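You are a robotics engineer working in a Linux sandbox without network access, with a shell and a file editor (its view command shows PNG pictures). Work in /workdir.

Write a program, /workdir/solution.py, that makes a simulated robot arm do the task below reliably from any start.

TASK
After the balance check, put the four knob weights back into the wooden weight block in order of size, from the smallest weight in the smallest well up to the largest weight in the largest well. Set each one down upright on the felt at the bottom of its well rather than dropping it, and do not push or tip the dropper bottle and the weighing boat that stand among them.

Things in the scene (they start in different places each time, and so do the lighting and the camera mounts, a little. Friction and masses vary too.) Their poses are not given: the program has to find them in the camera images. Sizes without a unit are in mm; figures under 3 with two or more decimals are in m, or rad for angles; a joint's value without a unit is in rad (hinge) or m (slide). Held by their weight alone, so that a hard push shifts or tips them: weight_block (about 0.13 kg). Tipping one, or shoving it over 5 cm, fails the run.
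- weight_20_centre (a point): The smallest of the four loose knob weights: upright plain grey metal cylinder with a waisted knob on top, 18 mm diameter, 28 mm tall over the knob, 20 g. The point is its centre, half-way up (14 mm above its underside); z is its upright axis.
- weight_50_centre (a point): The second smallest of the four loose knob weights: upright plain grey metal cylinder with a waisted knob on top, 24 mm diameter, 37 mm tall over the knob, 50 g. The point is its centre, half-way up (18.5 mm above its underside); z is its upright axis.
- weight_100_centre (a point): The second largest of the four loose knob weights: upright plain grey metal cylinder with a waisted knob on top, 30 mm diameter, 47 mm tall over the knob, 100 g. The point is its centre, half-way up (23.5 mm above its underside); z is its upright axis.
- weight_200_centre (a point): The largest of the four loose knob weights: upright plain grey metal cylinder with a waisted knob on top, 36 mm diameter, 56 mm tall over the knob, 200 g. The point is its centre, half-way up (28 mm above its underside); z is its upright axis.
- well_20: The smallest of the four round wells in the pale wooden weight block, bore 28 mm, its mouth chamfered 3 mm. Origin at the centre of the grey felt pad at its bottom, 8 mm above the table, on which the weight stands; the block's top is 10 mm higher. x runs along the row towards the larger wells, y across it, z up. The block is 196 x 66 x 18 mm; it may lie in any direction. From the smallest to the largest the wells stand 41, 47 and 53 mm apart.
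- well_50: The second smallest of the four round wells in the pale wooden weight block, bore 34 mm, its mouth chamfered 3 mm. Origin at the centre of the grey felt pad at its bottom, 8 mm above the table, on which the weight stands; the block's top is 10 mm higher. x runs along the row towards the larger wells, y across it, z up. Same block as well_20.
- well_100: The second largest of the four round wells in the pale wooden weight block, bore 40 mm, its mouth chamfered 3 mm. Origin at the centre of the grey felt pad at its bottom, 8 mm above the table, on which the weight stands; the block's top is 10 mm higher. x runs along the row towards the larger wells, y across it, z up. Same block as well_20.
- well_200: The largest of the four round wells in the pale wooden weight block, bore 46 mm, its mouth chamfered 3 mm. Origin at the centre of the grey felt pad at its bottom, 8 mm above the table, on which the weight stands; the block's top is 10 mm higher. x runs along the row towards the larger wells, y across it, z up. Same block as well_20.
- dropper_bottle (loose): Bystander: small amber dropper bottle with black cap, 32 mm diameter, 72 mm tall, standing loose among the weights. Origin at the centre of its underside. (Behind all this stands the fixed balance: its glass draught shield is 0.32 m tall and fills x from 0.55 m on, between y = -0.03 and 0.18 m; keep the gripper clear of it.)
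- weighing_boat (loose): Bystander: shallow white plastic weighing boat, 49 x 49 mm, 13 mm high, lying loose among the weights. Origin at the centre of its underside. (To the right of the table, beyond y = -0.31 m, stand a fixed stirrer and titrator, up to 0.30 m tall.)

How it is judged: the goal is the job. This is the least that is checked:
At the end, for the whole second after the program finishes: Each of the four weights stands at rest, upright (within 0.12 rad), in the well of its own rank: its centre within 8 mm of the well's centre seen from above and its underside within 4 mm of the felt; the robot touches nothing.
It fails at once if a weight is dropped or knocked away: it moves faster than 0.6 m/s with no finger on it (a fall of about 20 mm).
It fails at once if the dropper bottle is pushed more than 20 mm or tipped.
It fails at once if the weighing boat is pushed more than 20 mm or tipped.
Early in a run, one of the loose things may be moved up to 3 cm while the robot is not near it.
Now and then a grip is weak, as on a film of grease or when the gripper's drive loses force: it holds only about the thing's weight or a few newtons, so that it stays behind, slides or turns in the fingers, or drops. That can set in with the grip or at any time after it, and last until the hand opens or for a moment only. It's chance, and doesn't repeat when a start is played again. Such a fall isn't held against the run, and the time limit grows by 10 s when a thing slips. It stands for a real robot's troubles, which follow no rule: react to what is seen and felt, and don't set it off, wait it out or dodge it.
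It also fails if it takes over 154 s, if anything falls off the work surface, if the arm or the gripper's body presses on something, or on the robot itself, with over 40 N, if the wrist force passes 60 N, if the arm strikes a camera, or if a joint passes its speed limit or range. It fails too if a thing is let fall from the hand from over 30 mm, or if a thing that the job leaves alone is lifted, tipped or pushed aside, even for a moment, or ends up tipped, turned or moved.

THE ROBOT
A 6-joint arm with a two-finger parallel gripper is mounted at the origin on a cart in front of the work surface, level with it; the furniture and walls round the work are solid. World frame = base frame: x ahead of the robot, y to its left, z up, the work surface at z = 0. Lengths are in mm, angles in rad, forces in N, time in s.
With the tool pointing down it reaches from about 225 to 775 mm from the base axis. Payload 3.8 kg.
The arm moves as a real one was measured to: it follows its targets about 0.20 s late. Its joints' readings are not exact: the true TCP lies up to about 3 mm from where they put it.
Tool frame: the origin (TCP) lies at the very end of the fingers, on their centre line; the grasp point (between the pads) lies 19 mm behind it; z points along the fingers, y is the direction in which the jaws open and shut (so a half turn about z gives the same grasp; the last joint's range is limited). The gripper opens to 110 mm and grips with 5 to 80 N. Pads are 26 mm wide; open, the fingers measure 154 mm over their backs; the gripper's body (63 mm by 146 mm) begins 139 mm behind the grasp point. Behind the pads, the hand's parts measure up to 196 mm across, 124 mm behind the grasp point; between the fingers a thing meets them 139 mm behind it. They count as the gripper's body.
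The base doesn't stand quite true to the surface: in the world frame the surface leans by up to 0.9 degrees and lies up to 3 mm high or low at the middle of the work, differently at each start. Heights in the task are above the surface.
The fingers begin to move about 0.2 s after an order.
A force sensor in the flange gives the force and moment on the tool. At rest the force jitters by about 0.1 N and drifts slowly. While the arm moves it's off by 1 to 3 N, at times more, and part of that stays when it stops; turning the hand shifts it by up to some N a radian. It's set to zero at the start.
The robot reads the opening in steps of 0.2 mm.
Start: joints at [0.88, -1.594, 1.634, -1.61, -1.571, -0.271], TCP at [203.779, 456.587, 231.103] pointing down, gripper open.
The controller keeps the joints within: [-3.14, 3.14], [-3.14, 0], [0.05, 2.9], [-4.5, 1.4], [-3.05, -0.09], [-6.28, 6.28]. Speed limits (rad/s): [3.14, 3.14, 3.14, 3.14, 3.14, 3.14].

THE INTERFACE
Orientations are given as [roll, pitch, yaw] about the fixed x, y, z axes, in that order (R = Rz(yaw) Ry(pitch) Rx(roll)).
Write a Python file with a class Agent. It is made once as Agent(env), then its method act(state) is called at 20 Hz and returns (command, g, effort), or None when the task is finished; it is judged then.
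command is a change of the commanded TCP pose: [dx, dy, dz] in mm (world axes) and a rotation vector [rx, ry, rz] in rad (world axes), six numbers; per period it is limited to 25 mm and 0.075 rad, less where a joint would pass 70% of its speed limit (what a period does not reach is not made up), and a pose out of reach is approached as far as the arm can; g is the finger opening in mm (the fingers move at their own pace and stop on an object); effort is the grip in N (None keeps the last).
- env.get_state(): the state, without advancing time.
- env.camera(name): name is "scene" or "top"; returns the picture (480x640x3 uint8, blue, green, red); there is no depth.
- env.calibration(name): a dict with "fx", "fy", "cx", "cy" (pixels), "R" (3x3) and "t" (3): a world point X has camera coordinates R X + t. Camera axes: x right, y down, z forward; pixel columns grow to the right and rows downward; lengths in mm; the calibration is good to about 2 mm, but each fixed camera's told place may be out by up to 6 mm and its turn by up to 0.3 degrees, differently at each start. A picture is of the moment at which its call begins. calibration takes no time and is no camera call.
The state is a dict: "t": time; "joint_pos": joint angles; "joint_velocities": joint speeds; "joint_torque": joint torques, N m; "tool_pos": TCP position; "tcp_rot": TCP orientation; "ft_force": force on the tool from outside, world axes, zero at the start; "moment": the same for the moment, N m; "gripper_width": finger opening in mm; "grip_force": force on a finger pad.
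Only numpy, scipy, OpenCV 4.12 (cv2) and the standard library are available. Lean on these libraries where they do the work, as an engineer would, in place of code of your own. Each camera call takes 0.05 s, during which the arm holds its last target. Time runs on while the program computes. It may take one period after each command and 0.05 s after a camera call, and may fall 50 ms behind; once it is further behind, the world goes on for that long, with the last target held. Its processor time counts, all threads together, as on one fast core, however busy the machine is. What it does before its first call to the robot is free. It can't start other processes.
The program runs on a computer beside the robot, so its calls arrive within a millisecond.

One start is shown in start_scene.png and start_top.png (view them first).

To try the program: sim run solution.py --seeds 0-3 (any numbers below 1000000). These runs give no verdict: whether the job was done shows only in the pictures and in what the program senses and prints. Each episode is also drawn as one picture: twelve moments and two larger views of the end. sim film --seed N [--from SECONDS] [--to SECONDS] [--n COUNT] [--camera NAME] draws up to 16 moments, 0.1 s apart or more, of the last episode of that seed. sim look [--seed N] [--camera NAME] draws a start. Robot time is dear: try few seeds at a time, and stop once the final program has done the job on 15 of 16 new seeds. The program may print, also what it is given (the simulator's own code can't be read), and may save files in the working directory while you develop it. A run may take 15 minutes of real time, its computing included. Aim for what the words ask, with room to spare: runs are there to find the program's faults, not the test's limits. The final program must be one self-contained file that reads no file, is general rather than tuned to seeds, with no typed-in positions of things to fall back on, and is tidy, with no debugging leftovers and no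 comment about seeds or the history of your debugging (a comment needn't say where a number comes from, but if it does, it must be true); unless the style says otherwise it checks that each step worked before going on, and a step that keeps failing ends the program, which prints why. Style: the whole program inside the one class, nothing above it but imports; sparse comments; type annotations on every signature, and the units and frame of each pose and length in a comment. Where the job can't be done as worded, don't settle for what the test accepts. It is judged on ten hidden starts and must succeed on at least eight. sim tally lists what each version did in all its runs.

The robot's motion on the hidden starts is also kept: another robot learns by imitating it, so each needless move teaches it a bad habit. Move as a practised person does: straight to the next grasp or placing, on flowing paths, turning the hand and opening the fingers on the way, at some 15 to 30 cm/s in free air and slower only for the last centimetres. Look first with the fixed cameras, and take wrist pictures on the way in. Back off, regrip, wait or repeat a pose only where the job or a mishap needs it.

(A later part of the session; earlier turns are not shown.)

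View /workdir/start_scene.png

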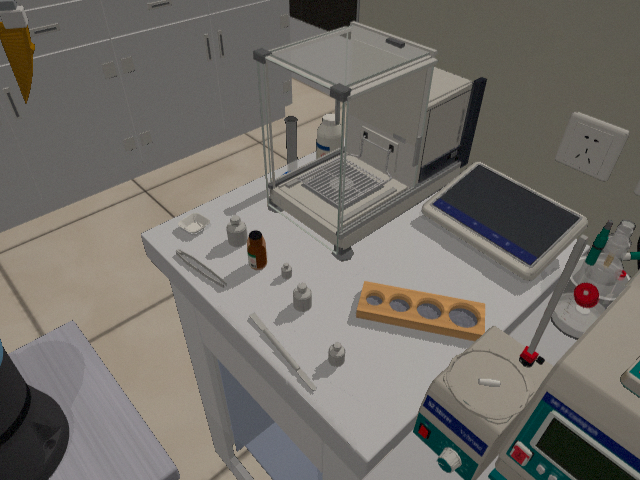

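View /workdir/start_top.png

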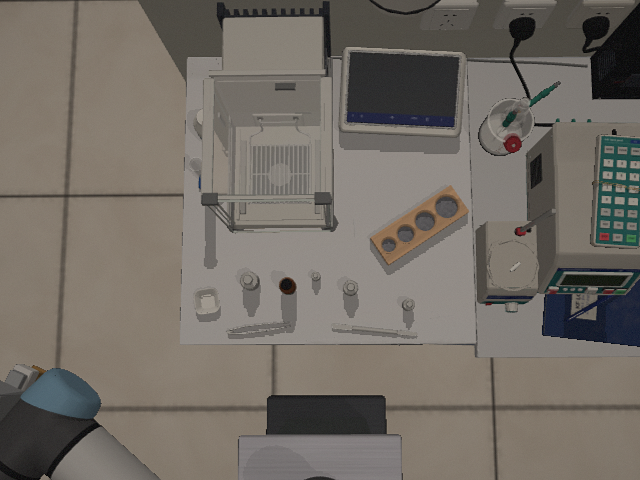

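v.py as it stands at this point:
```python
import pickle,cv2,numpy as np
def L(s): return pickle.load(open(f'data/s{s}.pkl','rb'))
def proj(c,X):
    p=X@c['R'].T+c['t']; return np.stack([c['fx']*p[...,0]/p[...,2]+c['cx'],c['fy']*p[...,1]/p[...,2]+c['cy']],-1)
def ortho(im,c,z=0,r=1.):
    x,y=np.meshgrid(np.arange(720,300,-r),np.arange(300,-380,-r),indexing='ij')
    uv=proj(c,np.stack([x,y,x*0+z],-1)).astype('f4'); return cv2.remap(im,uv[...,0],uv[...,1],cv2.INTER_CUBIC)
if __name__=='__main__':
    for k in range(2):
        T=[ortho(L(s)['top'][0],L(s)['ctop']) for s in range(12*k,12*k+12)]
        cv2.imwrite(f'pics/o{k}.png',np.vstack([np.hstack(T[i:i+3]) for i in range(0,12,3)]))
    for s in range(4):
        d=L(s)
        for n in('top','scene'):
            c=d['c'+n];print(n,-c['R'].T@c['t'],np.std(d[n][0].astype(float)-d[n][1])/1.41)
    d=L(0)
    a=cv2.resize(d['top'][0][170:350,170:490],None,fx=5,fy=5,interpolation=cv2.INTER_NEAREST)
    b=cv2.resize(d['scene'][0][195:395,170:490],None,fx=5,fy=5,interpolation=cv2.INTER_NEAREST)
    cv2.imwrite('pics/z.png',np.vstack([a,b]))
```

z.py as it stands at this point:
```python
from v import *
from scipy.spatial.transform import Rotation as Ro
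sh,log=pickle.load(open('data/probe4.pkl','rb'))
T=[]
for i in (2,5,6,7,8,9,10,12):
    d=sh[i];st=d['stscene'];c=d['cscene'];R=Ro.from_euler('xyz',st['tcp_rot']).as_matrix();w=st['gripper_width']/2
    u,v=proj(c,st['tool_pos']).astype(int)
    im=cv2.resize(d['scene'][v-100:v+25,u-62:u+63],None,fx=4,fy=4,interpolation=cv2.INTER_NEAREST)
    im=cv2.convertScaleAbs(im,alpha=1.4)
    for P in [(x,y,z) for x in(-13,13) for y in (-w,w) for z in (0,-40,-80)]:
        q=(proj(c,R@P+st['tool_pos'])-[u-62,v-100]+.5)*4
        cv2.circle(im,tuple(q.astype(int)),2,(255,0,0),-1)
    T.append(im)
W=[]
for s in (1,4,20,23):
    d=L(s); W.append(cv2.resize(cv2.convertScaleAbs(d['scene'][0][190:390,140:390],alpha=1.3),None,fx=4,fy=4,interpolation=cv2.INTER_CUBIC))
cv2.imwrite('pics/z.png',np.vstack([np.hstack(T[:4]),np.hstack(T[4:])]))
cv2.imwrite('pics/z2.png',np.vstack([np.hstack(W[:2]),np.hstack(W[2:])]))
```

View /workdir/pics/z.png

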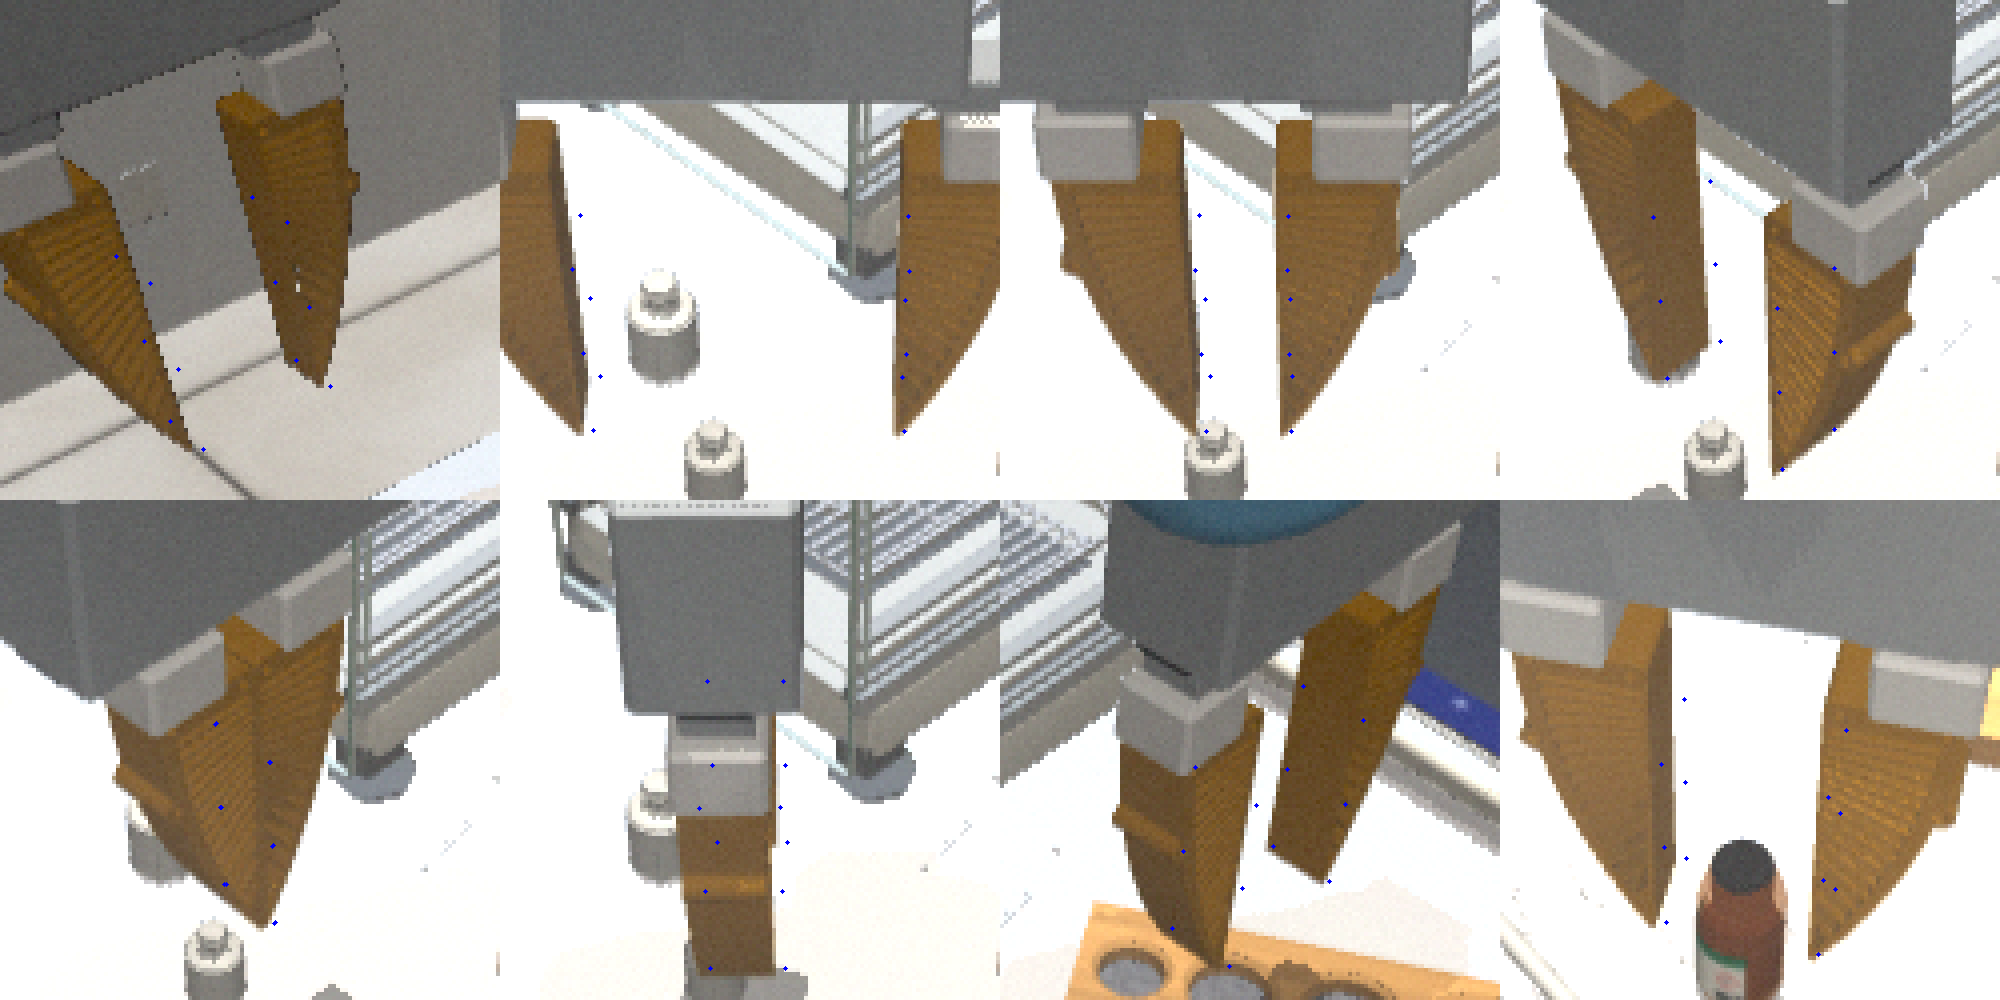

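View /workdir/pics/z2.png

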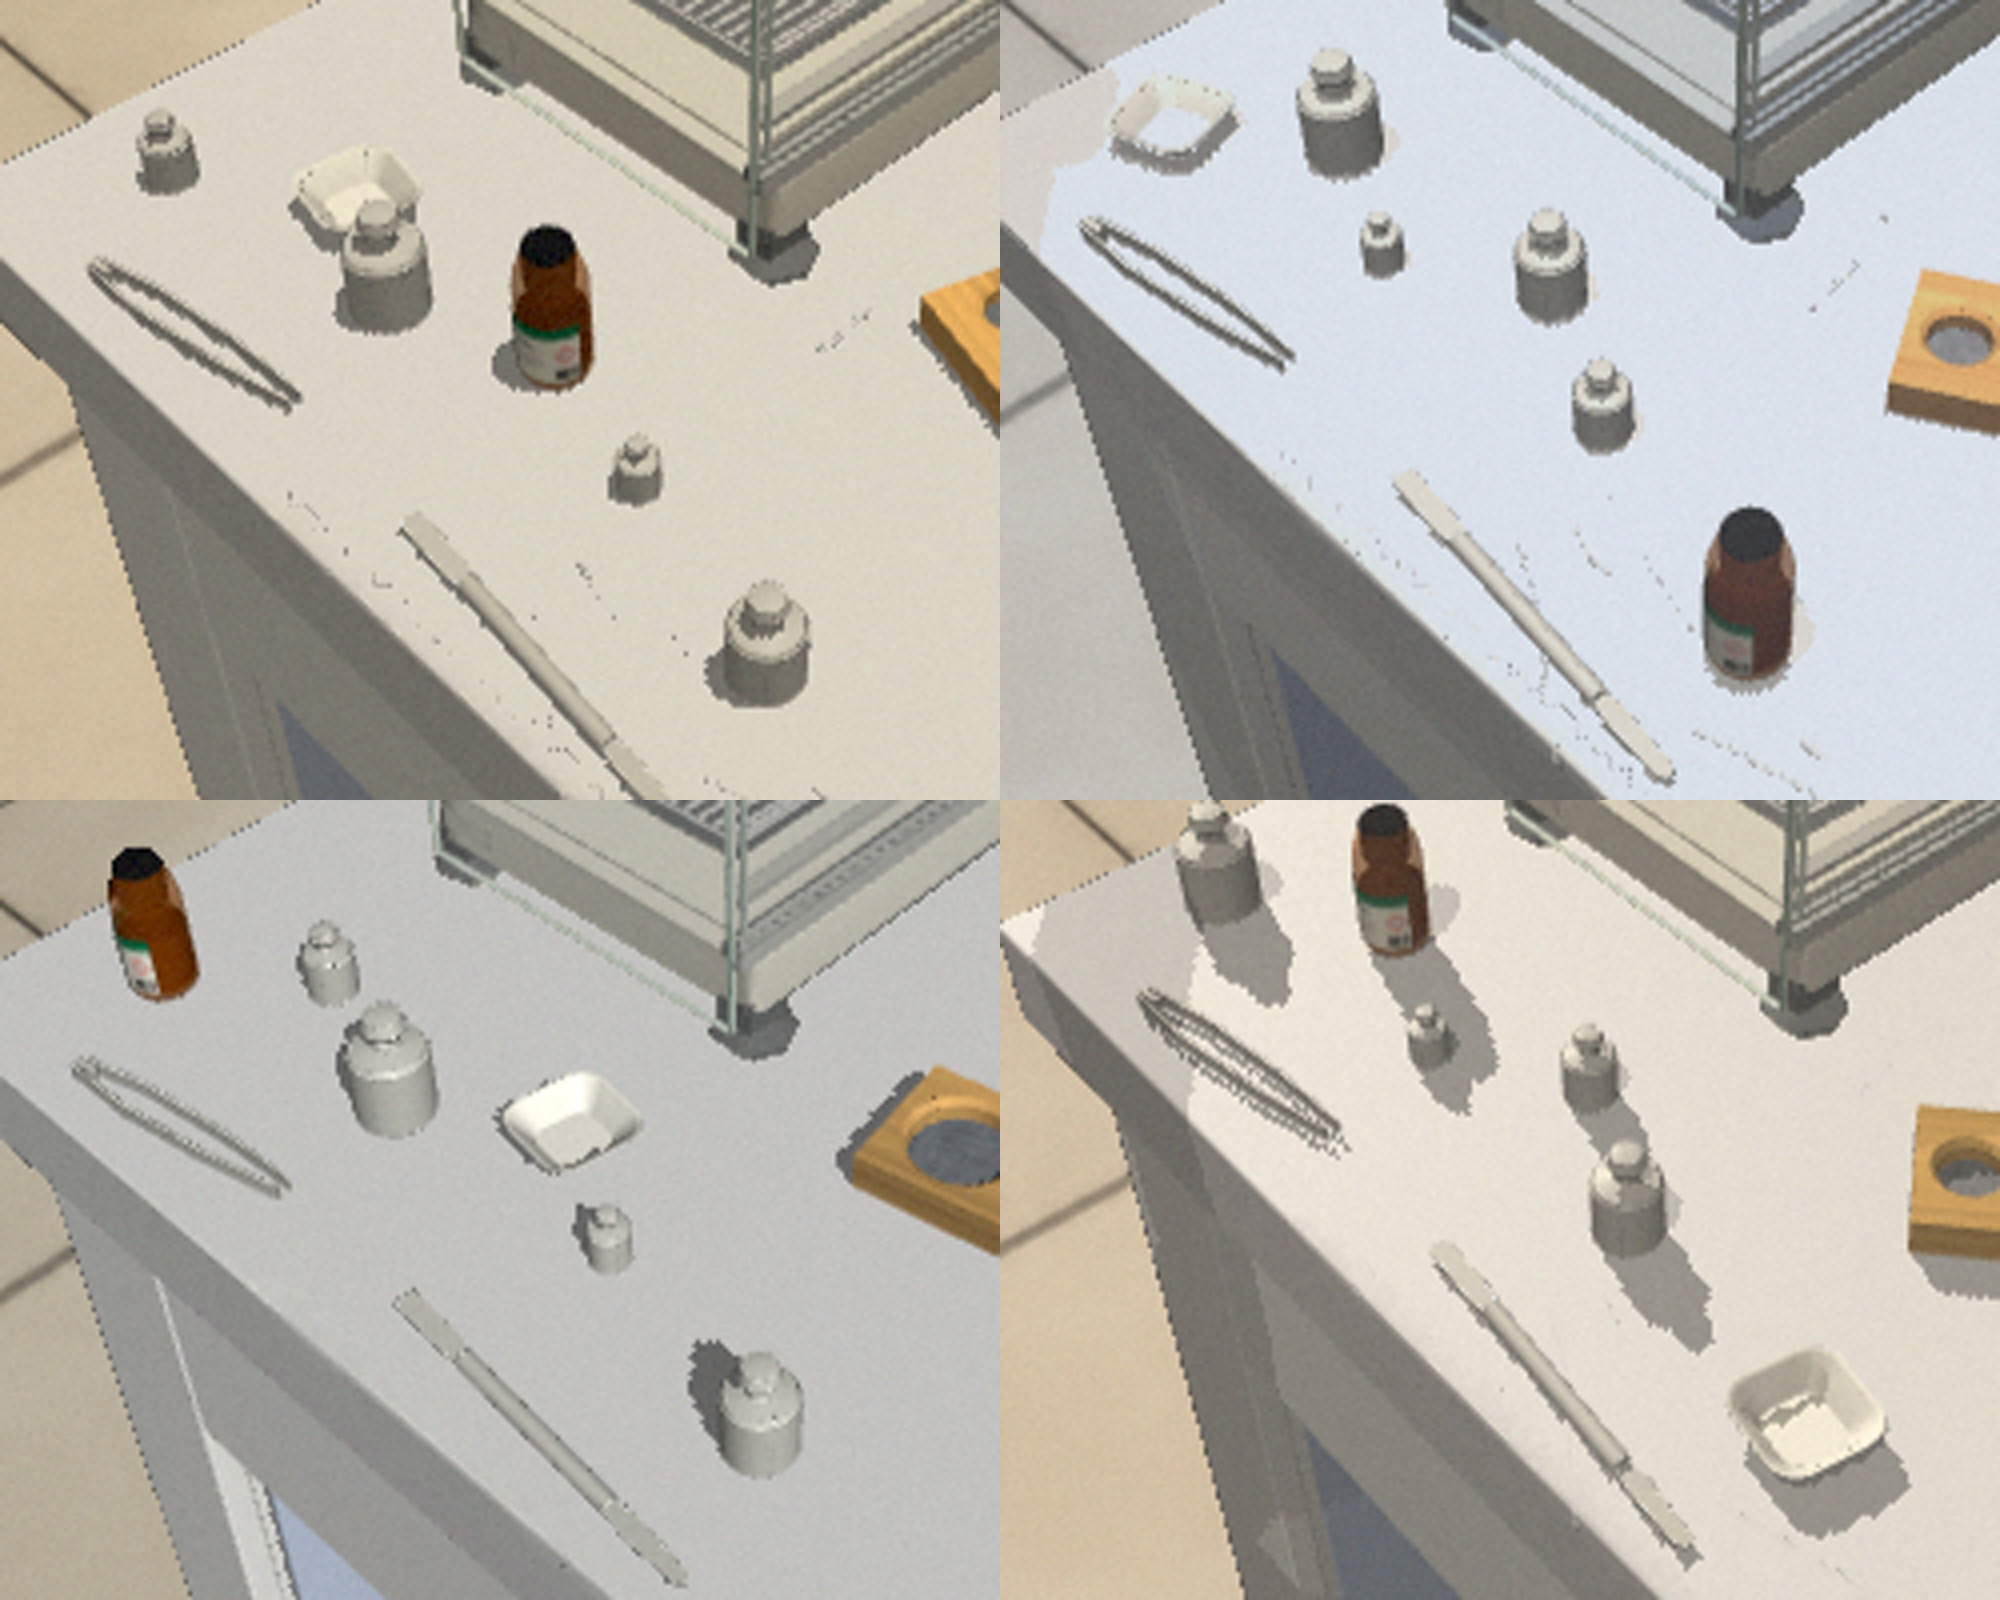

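```bash
cd /workdir; cat > p.py <<'E'
from v import *
import time
from scipy.spatial.transform import Rotation as Ro
cv2.setNumThreads(1)
D=[18,24,30,36];H=[28,37,47,56]
A=np.linspace(0,2*np.pi,32,endpoint=False)
def lathe(*rz): return np.vstack([np.c_[r*np.cos(A),r*np.sin(A),A*0+z] for r,z in rz])
def weight(k,p=(.68,.76,.7,.86,.97,.5,1)):
    r,h=D[k]/2*p[6],H[k]
    return [lathe((r,0),(r,p[0]*h)),lathe((r,p[0]*h),(p[2]*r,p[1]*h)),lathe((p[5]*r,p[3]*h),(p[5]*r,p[4]*h))]
def boat(p=(24.5,9,14,4,13)):
    def sq(a,r,z): 
        B=A+np.pi/32; return np.c_[r*np.cos(B)+(a-r)*np.sign(np.cos(B)),r*np.sin(B)+(a-r)*np.sign(np.sin(B)),B*0+z]
    return [sq(p[0],p[1],p[4])]
def outline(c,parts):
    eye=-c['R'].T@c['t']; out=[];hs=[]
    for P in sorted(parts,key=lambda P:np.linalg.norm(P.mean(0)-eye)):
        h=cv2.convexHull(proj(c,P).astype('f4'))[:,0].astype(float)
        e=np.roll(h,-1,0)-h; l=np.hypot(*e.T)+1e-9; e/=l[:,None]; cum=np.r_[0,np.cumsum(l)]
        s=np.arange(0,cum[-1],.5); i=np.searchsorted(cum,s,'right')-1
        n=np.c_[e[:,1],-e[:,0]]
        q=np.c_[h[i]+e[i]*(s-cum[i])[:,None],n[i]]
        for n2,o in hs: q=q[(q[:,:2]@n2.T-o).max(1)>.3]
        hs.append((n,(n*h).sum(1))); out.append(q)
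    return np.vstack(out)
def field(im,lo,size,kind):
    roi=cv2.getRectSubPix(im,tuple(int(x) for x in size),tuple(lo+(size-1)/2)).astype('f4')
    if kind=='grey': f=np.log(roi.mean(2)+20); m0=.03
    else:
        b,g,r=cv2.split(roi); f=(r-b)/(r+b+20)
        f=np.clip(f,.08,.42) if kind=='orange' else np.clip(-f,.03,.2); m0=.03
    f=cv2.resize(f,None,fx=2,fy=2,interpolation=cv2.INTER_CUBIC); f=cv2.GaussianBlur(f,(0,0),.8)
    gx=cv2.Scharr(f,-1,1,0,scale=1/16);gy=cv2.Scharr(f,-1,0,1,scale=1/16); m=cv2.magnitude(gx,gy)+1e-6
    k=1/(m*(cv2.dilate(m,np.ones((5,5),'u1'))+m0))
    return cv2.merge([(gx*gx-gy*gy)*k,2*gx*gy*k])
def smap(im,c,parts,kind,reach):
    q=outline(c,parts); lo=np.floor(q[:,:2].min(0))-2; size=(np.ceil(q[:,:2].max(0))+3-lo).astype(int)
    F=field(im,lo-reach,size+2*reach,kind)
    T=np.zeros((2*size[1],2*size[0],2),'f4'); u=(q[:,:2]-lo)*2+.5; i=u.astype(int); f=u-i
    val=np.c_[q[:,2]**2-q[:,3]**2,2*q[:,2]*q[:,3]]/len(q)
    for a in(0,1):
        for b in(0,1): np.add.at(T,(i[:,1]+b,i[:,0]+a),val*(abs(1-a-f[:,0])*abs(1-b-f[:,1]))[:,None])
    return cv2.matchTemplate(F,T,cv2.TM_CCORR)
def match(im,c,parts,kind,reach):
    S=smap(im,c,parts,kind,reach); _,s,_,(x,y)=cv2.minMaxLoc(S[1:-1,1:-1]);x+=1;y+=1
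    def sub(a,b,c): return np.clip(.5*(a-c)/min(a-2*b+c,-1e-6),-.5,.5)
    return s,np.array([x+sub(*S[y,x-1:x+2]),y+sub(*S[y-1:y+2,x])])/2-reach
def back(c,uv,z):
    eye=-c['R'].T@c['t']; d=c['R'].T@[(uv[0]-c['cx'])/c['fx'],(uv[1]-c['cy'])/c['fy'],1]; return eye+d*(z-eye[2])/d[2]
def loc(im,c,sh,X,kind,reach):
    s,d=match(im,c,[p+X for p in sh],kind,reach); return s,back(c,proj(c,X)+d,X[2])
if __name__=='__main__':
  import itertools
  res={}
  for s in range(24):
    d=L(s);t=time.time();C=[]
    for k in range(4):
        cand=[]
        for y in range(240,-260,-80):
            for x in(410,490):
                sc,X=loc(d['top'][0],d['ctop'],weight(k),np.array([x,y,0.]),'grey',22)
                if sc>.15 and all(np.linalg.norm(X-c[3])>5 for c in cand):
                    sc,X=loc(d['top'][0],d['ctop'],weight(k),X,'grey',2)
                    s2,Y=loc(d['scene'][0],d['cscene'],weight(k),X,'grey',12);s2,Y=loc(d['scene'][0],d['cscene'],weight(k),Y,'grey',2)
                    cand.append((sc+s2,sc,s2,X,Y))
        cand.sort(key=lambda c:-c[0]);C.append(cand)
    print(s,round(time.time()-t,2),' | '.join('%.2f %.2f (%.2f) %4.0f %4.0f d%5.1f %5.1f'%(c[0][1],c[0][2],c[0][0]-c[1][0],*c[0][3][:2],*(c[0][4]-c[0][3])[:2]) for c in C))
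    res[s]=[c[0][3:] for c in C]
  pickle.dump(res,open('data/res.pkl','wb'))
E
export OPENBLAS_NUM_THREADS=1; python3 p.py
cat > fitw.py <<'E'
from p import *
from scipy.optimize import minimize
res=pickle.load(open('data/res.pkl','rb'));DD={s:L(s) for s in res}
def f(p):
    return -np.mean([loc(DD[s][n][0],DD[s]['c'+n],weight(k,p),res[s][k][j],'grey',2)[0] for s in res for k in (1,2,3) for j,n in enumerate(('top','scene'))])
p=np.array((.68,.76,.7,.86,.97,.5,1));print(f(p))
r=minimize(f,p,method='Nelder-Mead',options=dict(maxfev=250,initial_simplex=np.vstack([p,p+np.eye(7)*.03])));print(r.x,r.fun)
E
python3 fitw.py
```

```text
0 0.2 0.40 0.44 (0.01)  465  156 d -0.6   4.6 | 0.42 0.40 (0.07)  425  225 d -0.8   7.6 | 0.53 0.44 (0.08)  432  -76 d -2.5   1.2 | 0.51 0.49 (0.35)  445   62 d -1.0   4.0
1 0.21 0.37 0.44 (0.13)  436  -68 d  5.5  -6.9 | 0.51 0.46 (0.26)  409  220 d  5.7  -5.7 | 0.55 0.43 (0.07)  454    5 d  8.0  -7.2 | 0.52 0.44 (0.39)  430   82 d  5.0  -6.1
2 0.21 0.44 0.28 (0.02)  410 -169 d  7.1  23.5 | 0.37 0.35 (0.07)  462  151 d -8.1   1.2 | 0.49 0.44 (0.10)  436  -68 d -7.8   2.0 | 0.55 0.39 (0.36)  408 -165 d-12.1  -1.6
3 0.21 0.46 0.41 (0.12)  408  208 d -2.9  -0.7 | 0.48 0.54 (0.23)  461   -1 d -3.1   0.8 | 0.50 0.49 (0.18)  412 -178 d -3.7   2.7 | 0.53 0.50 (0.42)  434   67 d -3.7   0.6
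4 0.2 0.38 0.47 (0.01)  429   76 d  2.8   4.1 | 0.43 0.52 (0.16)  435  -59 d  2.4   1.6 | 0.48 0.47 (0.14)  466    9 d  5.8   4.3 | 0.53 0.49 (0.38)  461  148 d  3.0   3.6
5 0.21 0.38 0.41 (0.09)  454  154 d  0.7   2.4 | 0.45 0.50 (0.16)  462    2 d  2.2  -2.1 | 0.54 0.48 (0.12)  408  213 d  1.6   1.5 | 0.51 0.47 (0.33)  406 -168 d  3.4  -0.3
6 0.23 0.55 0.32 (0.06)  440  -81 d 12.9  21.6 | 0.46 0.50 (0.14)  427   79 d  5.0   7.9 | 0.48 0.50 (0.24)  436  -80 d  6.3   7.7 | 0.45 0.51 (0.33)  456   -9 d  7.3   9.8
7 0.22 0.44 0.47 (0.13)  475    4 d -5.0   1.7 | 0.49 0.53 (0.23)  398 -175 d -5.0  -0.3 | 0.53 0.52 (0.13)  434   68 d -4.9   1.1 | 0.52 0.53 (0.49)  432  -75 d -4.2  -2.4
8 0.23 0.41 0.47 (0.05)  398 -183 d  4.3   1.9 | 0.49 0.47 (0.17)  420  212 d  5.1  -0.2 | 0.51 0.48 (0.12)  431   60 d  4.0   3.2 | 0.48 0.49 (0.33)  453  144 d  5.5   0.8
9 0.21 0.36 0.47 (0.16)  466    6 d -5.6   3.1 | 0.44 0.47 (0.19)  436   78 d-10.0   4.0 | 0.42 0.52 (0.01)  458  146 d -6.7   3.5 | 0.52 0.48 (0.40)  428  225 d-10.4   4.7
10 0.22 0.40 0.47 (0.22)  431  -62 d  5.1   6.2 | 0.42 0.46 (0.14)  405 -177 d  5.2   3.9 | 0.52 0.46 (0.12)  460  158 d  6.0   7.6 | 0.54 0.50 (0.23)  416  211 d  6.7   9.8
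11 0.21 0.42 0.21 (0.00)  399 -178 d 14.7  15.6 | 0.42 0.42 (0.22)  430   65 d -0.9  -4.6 | 0.47 0.43 (0.00)  458  146 d  0.1  -4.0 | 0.50 0.40 (0.33)  395 -174 d  0.7  -2.0
12 0.22 0.37 0.48 (0.07)  466   12 d -2.0  -6.1 | 0.45 0.51 (0.21)  430   68 d -1.8  -5.6 | 0.53 0.51 (0.11)  414  214 d -2.9  -9.9 | 0.50 0.53 (0.20)  437  -58 d  0.1  -4.2
13 0.22 0.43 0.47 (0.20)  470  157 d -3.6   0.8 | 0.46 0.53 (0.28)  433   72 d -4.2   0.6 | 0.54 0.45 (0.08)  413  227 d -4.0   2.1 | 0.53 0.49 (0.38)  437  -60 d -6.3  -1.6
14 0.22 0.44 0.37 (0.04)  414  223 d  1.1  -2.0 | 0.44 0.42 (0.16)  434   81 d  1.8  -0.2 | 0.49 0.45 (0.16)  432  -57 d  1.1   0.1 | 0.50 0.44 (0.33)  456  153 d  2.2  -1.2
15 0.2 0.44 0.43 (0.15)  415  212 d  1.6  -6.1 | 0.48 0.49 (0.21)  432  -60 d -1.9  -6.6 | 0.55 0.38 (0.07)  463   -2 d -3.8  -9.8 | 0.49 0.52 (0.41)  462   -0 d -0.5 -10.1
16 0.21 0.35 0.46 (0.09)  440  -80 d  5.6   9.8 | 0.45 0.49 (0.20)  466  -12 d  5.7   9.6 | 0.50 0.53 (0.10)  415  201 d  5.5   7.7 | 0.55 0.49 (0.40)  428   68 d  5.7   9.6
17 0.21 0.37 0.40 (0.10)  457    5 d 10.7   1.3 | 0.47 0.46 (0.23)  407 -166 d  5.8  -0.0 | 0.46 0.42 (0.14)  422   82 d  8.7   4.5 | 0.51 0.42 (0.28)  406  216 d  5.2   1.2
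18 0.22 0.45 0.41 (0.08)  463  141 d -0.3  -6.0 | 0.44 0.47 (0.12)  470   10 d  0.8  -8.6 | 0.53 0.46 (0.15)  431  -63 d -1.1  -7.4 | 0.57 0.43 (0.39)  415 -175 d -1.8  -9.3
19 0.2 0.42 0.48 (0.19)  431  -69 d-10.8  -9.3 | 0.52 0.49 (0.26)  437   79 d-10.7  -7.4 | 0.50 0.43 (0.02)  415  227 d-10.0  -7.1 | 0.49 0.48 (0.35)  412 -168 d -9.7  -6.4
20 0.21 0.25 0.39 (0.06)  439  -57 d -3.4 -13.1 | 0.36 0.32 (0.14)  459  139 d  5.0   3.4 | 0.44 0.38 (0.11)  411  202 d  3.7   2.7 | 0.40 0.34 (0.14)  430   55 d  0.2   1.4
21 0.21 0.46 0.43 (0.16)  423  232 d -1.4   4.1 | 0.47 0.51 (0.29)  449   69 d  0.1   4.4 | 0.46 0.49 (0.08)  440  -63 d  0.7   3.4 | 0.56 0.50 (0.44)  474  154 d -0.6   4.8
22 0.21 0.43 0.41 (0.06)  462   -8 d -6.2  -2.1 | 0.46 0.51 (0.21)  432  -80 d -5.7   2.7 | 0.49 0.51 (0.14)  414  224 d -5.9  -3.3 | 0.51 0.49 (0.36)  433   67 d -5.2  -2.6
23 0.23 0.35 0.32 (0.03)  428   66 d -0.8   5.8 | 0.30 0.41 (0.04)  468    2 d -2.0   5.1 | 0.45 0.41 (0.00)  465  141 d -1.1   7.3 | 0.39 0.39 (0.16)  421  218 d -3.7   7.0
-0.4787936322391033
[0.61392808 0.76012648 0.71042691 0.88226445 0.91800128 0.57281128
 1.0205441 ] -0.49501379600001705
```

```bash
cd /workdir; cat > z.py <<'E'
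from p import *
res=pickle.load(open('data/res.pkl','rb'));DD={s:L(s) for s in res}
rows=[]
for j,n in enumerate(('top','scene')):
  T=[]
  for k in (3,2,1):
    acc=[];el=[]
    for s in res:
        if s in(9,11,15,23): continue
        c=DD[s]['c'+n];X=res[s][k][j];eye=-c['R'].T@c['t'];v=X-eye;v/=np.linalg.norm(v)
        if j and not 0<X[1]<170: continue
        a=np.cross(v,[0,0,1]);a/=np.linalg.norm(a)
        sc=D[k]/36
        if j: u,z=np.meshgrid(np.arange(-30,30,.1),np.arange(75,-25,-.1)); P=X+sc*(u[...,None]*a+z[...,None]*[0,0,1])
        else: u,z=np.meshgrid(np.arange(-30,30,.1),np.arange(30,-30,-.1)); P=X+sc*([0,0,48]+u[...,None]*a+z[...,None]*np.cross([0,0,1],a))
        uv=proj(c,P).astype('f4');acc.append(cv2.remap(DD[s][n][0],uv[...,0],uv[...,1],cv2.INTER_CUBIC));el.append(np.degrees(np.arcsin(-v[2])))
    T.append(np.mean(acc,0)*1.3);print(np.mean(el))
  rows.append(np.hstack(T))
cv2.imwrite('pics/z.png',np.vstack(rows).clip(0,255).astype('u1'))
E
python3 z.py
```

View /workdir/pics/z.png

```text
83.49221983244915
82.96193268548637
83.22306042521502
43.20716499970921
43.15444305504757
43.42325843388078
```

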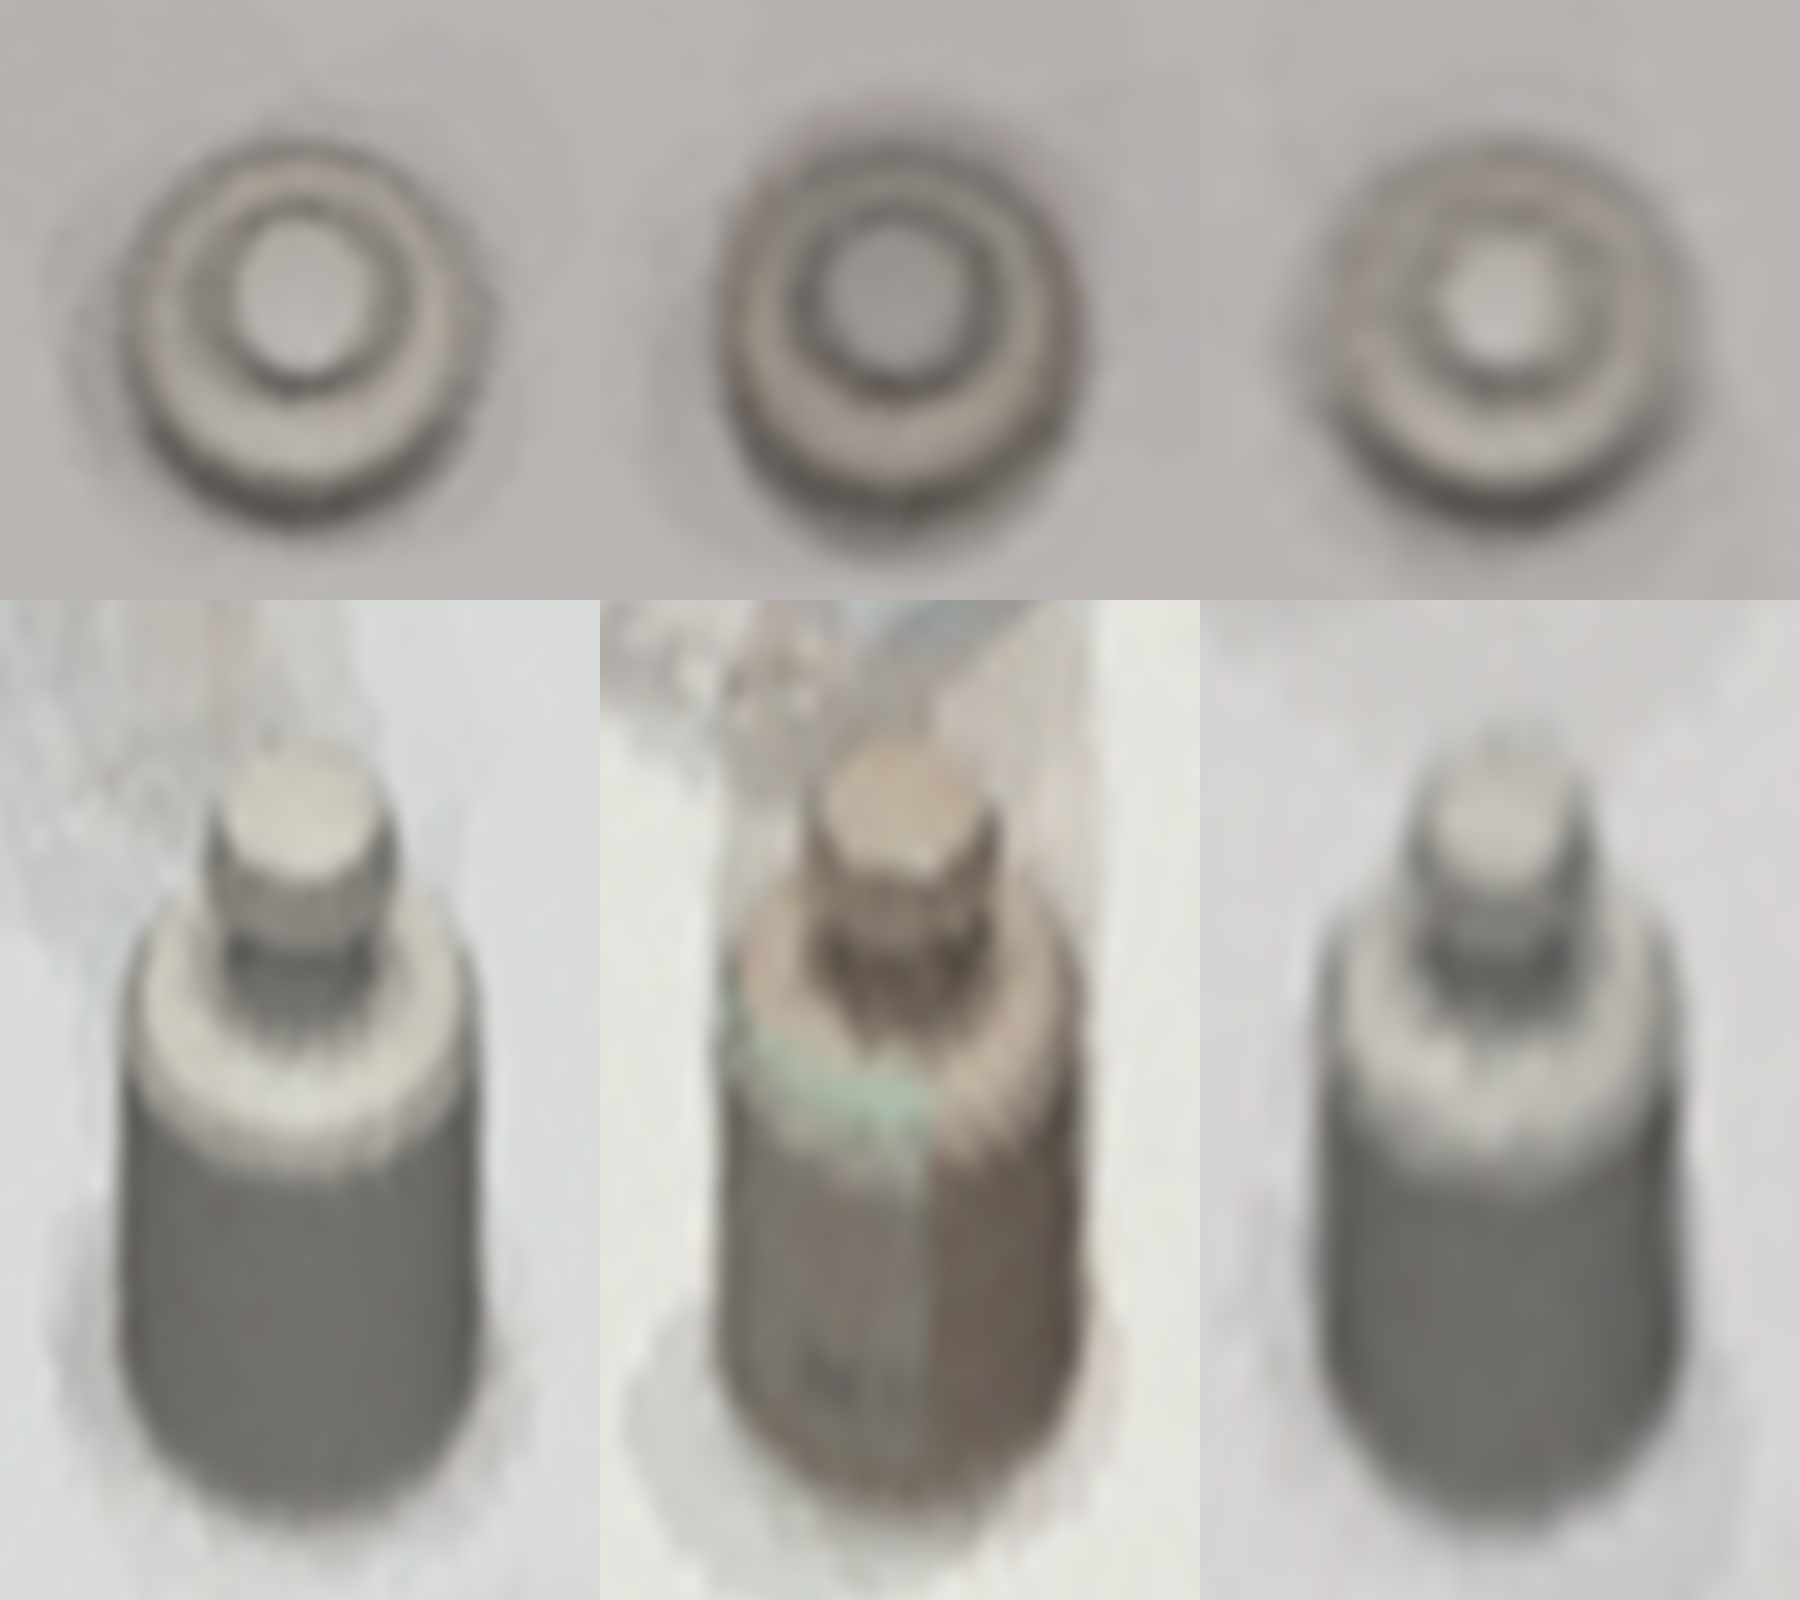

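```bash
cd /workdir; export OPENBLAS_NUM_THREADS=1
python3 - <<'E'
s=open('p.py').read()
s=s.replace("""    k=1/(m*(cv2.dilate(m,np.ones((5,5),'u1'))+m0))
""","""    k=1/(m*(cv2.dilate(m,np.ones((5,5),'u1'))+m0))
    if kind!='grey': return cv2.merge([gx*m*k,gy*m*k])
""")
s=s.replace("""    for a in(0,1):
""","""    if kind!='grey': val=-q[:,2:4]*q[:,4:5]/len(q)
    for a in(0,1):
""")
s=s.replace("n[i]]\n","n[i],s*0+1]\n")
s=s.replace("q=outline(c,parts); lo","q=outline(c,parts) if isinstance(parts,list) else parts; lo")
s=s.replace("""f=(r-b)/(r+b+20)
        f=np.clip(f,.08,.42) if kind=='orange' else np.clip(-f,.03,.2); m0=.03""","""f=np.maximum(r-1.15*b if kind=='orange' else b-1.05*r,-50); m0=5""")
open('p.py','w').write(s)
E
cat > fitf.py <<'E'
from p import *
from scipy.optimize import minimize
np.set_printoptions(precision=2,suppress=True,linewidth=200)
sh,log=pickle.load(open('data/probe4.pkl','rb'))
def fingers(st,p):
    R=Ro.from_euler('xyz',st['tcp_rot']).as_matrix();w=st['gripper_width']/2+p[0]
    prof=[(0,0),(0,100)]+list(zip(p[2:],(0,20,40,60,80,100)))
    return [np.array([(x,s*(w+t),-h) for x in(-p[1],p[1]) for t,h in prof])@R.T+st['tool_pos'] for s in(-1,1)]
def f(p): return -np.mean([match(d['scene'],d['cscene'],fingers(d['stscene'],p),'orange',7)[0] for d in sh[1:]])
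p=np.array([0,13,1,11,20,27,32,36.])
for _ in range(2):
    r=minimize(f,p,method='Nelder-Mead',options=dict(maxfev=400,initial_simplex=np.vstack([p,p+np.eye(8)*1.5])));print(r.x,r.fun);p=r.x
for d in sh[1:]: print(d['stscene']['tool_pos'],match(d['scene'],d['cscene'],fingers(d['stscene'],p),'orange',7))
def cap(st,p): return [lathe((p[0],p[1]))+st['tool_pos']]
for r in (36,37,38,39,40,41,42): print(r,np.mean([match(d['top'],d['ctop'],cap(d['sttop'],(r,390)),'blue',12)[0] for d in sh[2:]]))
for d in sh[1:]: print(d['sttop']['tool_pos'],[match(d['top'],d['ctop'],cap(d['sttop'],(38,h)),'blue',12) for h in(380,390,400)])
def fk(q):
    T=np.diag([-1.,-1,1,1]);o=[]
    for th,d,a,al in zip(q,(162.5,0,0,133.3,99.7,99.6),(0,-425,-392.2,0,0,0),np.array((1,0,0,1,-1,0))*np.pi/2):
        M=np.eye(4);M[:3,:3]=Ro.from_euler('ZX',[th,al]).as_matrix();M[:3,3]=a*np.cos(th),a*np.sin(th),d;T=T@M;o.append(T[:3,3])
    return np.array(o)
for d in sh: print(fk(d['sttop']['joint_pos'])[-1]-d['sttop']['tool_pos'])
T=[]
for i in (2,3,5,10,12):
    d=sh[i];u,v=proj(d['ctop'],d['sttop']['tool_pos']+[0,0,390]).astype(int);T.append(cv2.resize(d['top'][v-40:v+40,u-40:u+40],None,fx=5,fy=5,interpolation=0))
cv2.imwrite('pics/z.png',np.hstack(T))
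E
python3 fitf.py
```

View /workdir/pics/z.png

```text
[ 0.22 13.38 -0.18  6.01 21.29 27.33 34.32 37.77] -0.5260286952058474
[ 0.08 13.24  0.57  6.77 21.57 26.5  34.49 37.98] -0.5280422767003378
[299.99 330.02 170.01] (0.5681096911430359, array([-2.53,  1.64], dtype=float32))
[379.98 220.02 130.01] (0.5808066129684448, array([-2.53,  1.18], dtype=float32))
[419.99 100.02 100.01] (0.5733214020729065, array([-2.51,  1.05], dtype=float32))
[420.01 100.   100.  ] (0.5125553607940674, array([-2.31,  1.91], dtype=float32))
[420.   -99.98 100.  ] (0.6353672742843628, array([-2.53,  2.43], dtype=float32))
[420.   -99.99 100.  ] (0.6267566084861755, array([-2.59,  2.41], dtype=float32))
[ 420.   -100.    100.01] (0.5729714035987854, array([-2.59,  1.92], dtype=float32))
[420.   -99.99 100.  ] (0.3552156090736389, array([-2.78,  1.88], dtype=float32))
[420.   -99.99 100.  ] (0.3100462853908539, array([-2.57,  1.65], dtype=float32))
[ 559.98 -189.99  100.  ] (0.4732036292552948, array([-1.88, -0.01], dtype=float32))
[ 560.   -189.99  100.  ] (0.6247197389602661, array([-2.09,  1.37], dtype=float32))
[ 380.02 -200.    100.01] (0.5034337043762207, array([-2.89,  2.41], dtype=float32))
36 0.5110712755810131
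37 0.4992062503641302
38 0.5633073259483684
39 0.38488509167324414
40 0.29680093039165845
41 0.252018849958073
42 0.2290770018642599
[299.99 330.01 170.  ] [(0.2787005305290222, array([-0.02,  3.49], dtype=float32)), (0.2998296916484833, array([3.88, 2.4 ], dtype=float32)), (0.2592546045780182, array([8.06, 1.23], dtype=float32))]
[379.99 220.01 130.  ] [(0.4756224751472473, array([-0.98,  4.17], dtype=float32)), (0.4647989571094513, array([1.71, 4.16], dtype=float32)), (0.43661659955978394, array([4.55, 3.96], dtype=float32))]
[419.99 100.02 100.  ] [(0.5285056829452515, array([-0.68,  4.53], dtype=float32)), (0.5714532136917114, array([0.69, 4.96], dtype=float32)), (0.5598950386047363, array([1.94, 5.33], dtype=float32))]
[420. 100. 100.] [(0.5110973119735718, array([-0.71,  4.58], dtype=float32)), (0.5552189350128174, array([0.71, 4.98], dtype=float32)), (0.5547186136245728, array([1.97, 5.33], dtype=float32))]
[420.   -99.99 100.  ] [(0.6292310357093811, array([-3.04,  5.12], dtype=float32)), (0.5738839507102966, array([-3.76,  5.73], dtype=float32)), (0.47264111042022705, array([-4.65,  6.42], dtype=float32))]
[420.   -99.99 100.  ] [(0.632286787033081, array([-3.06,  5.1 ], dtype=float32)), (0.5813812017440796, array([-3.78,  5.71], dtype=float32)), (0.4798436164855957, array([-4.65,  6.4 ], dtype=float32))]
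[420.   -99.99 100.  ] [(0.6331545114517212, array([-3.06,  5.1 ], dtype=float32)), (0.5837500095367432, array([-3.81,  5.69], dtype=float32)), (0.4744354486465454, array([-4.7 ,  6.36], dtype=float32))]
[420.   -99.99 100.  ] [(0.6339905261993408, array([-3.07,  5.08], dtype=float32)), (0.5838733911514282, array([-3.8,  5.7], dtype=float32)), (0.4780728220939636, array([-4.69,  6.41], dtype=float32))]
[ 420. -100.  100.] [(0.6412263512611389, array([-3.07,  5.09], dtype=float32)), (0.5905169248580933, array([-3.81,  5.66], dtype=float32)), (0.4726424813270569, array([-4.73,  6.28], dtype=float32))]
[ 559.99 -189.99  100.  ] [(0.521453320980072, array([-2.26,  5.51], dtype=float32)), (0.5611592531204224, array([-3.9,  7.2], dtype=float32)), (0.5494768023490906, array([-5.39,  8.99], dtype=float32))]
[ 560. -190.  100.] [(0.5232498645782471, array([-2.24,  5.55], dtype=float32)), (0.567562997341156, array([-3.88,  7.16], dtype=float32)), (0.5544886589050293, array([-5.4 ,  8.95], dtype=float32))]
[ 380.01 -200.    100.  ] [(0.543215274810791, array([-3.59,  4.97], dtype=float32)), (0.5627817511558533, array([-5.51,  4.85], dtype=float32)), (0.5254035592079163, array([-7.36,  4.93], dtype=float32))]
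[  0.47  -0.52 241.19]
[  0.26  -0.66 241.16]
[  0.05  -0.71 241.14]
[ -0.17  -0.69 241.13]
[ -0.17  -0.69 241.13]
[ -0.47  -0.54 241.13]
[ -0.47  -0.54 241.13]
[ -0.46  -0.54 241.13]
[ -0.46  -0.54 241.13]
[ -0.46  -0.54 241.13]
[ -0.47  -0.54 241.13]
[ -0.46  -0.53 241.13]
[ -0.58  -0.4  241.13]
```

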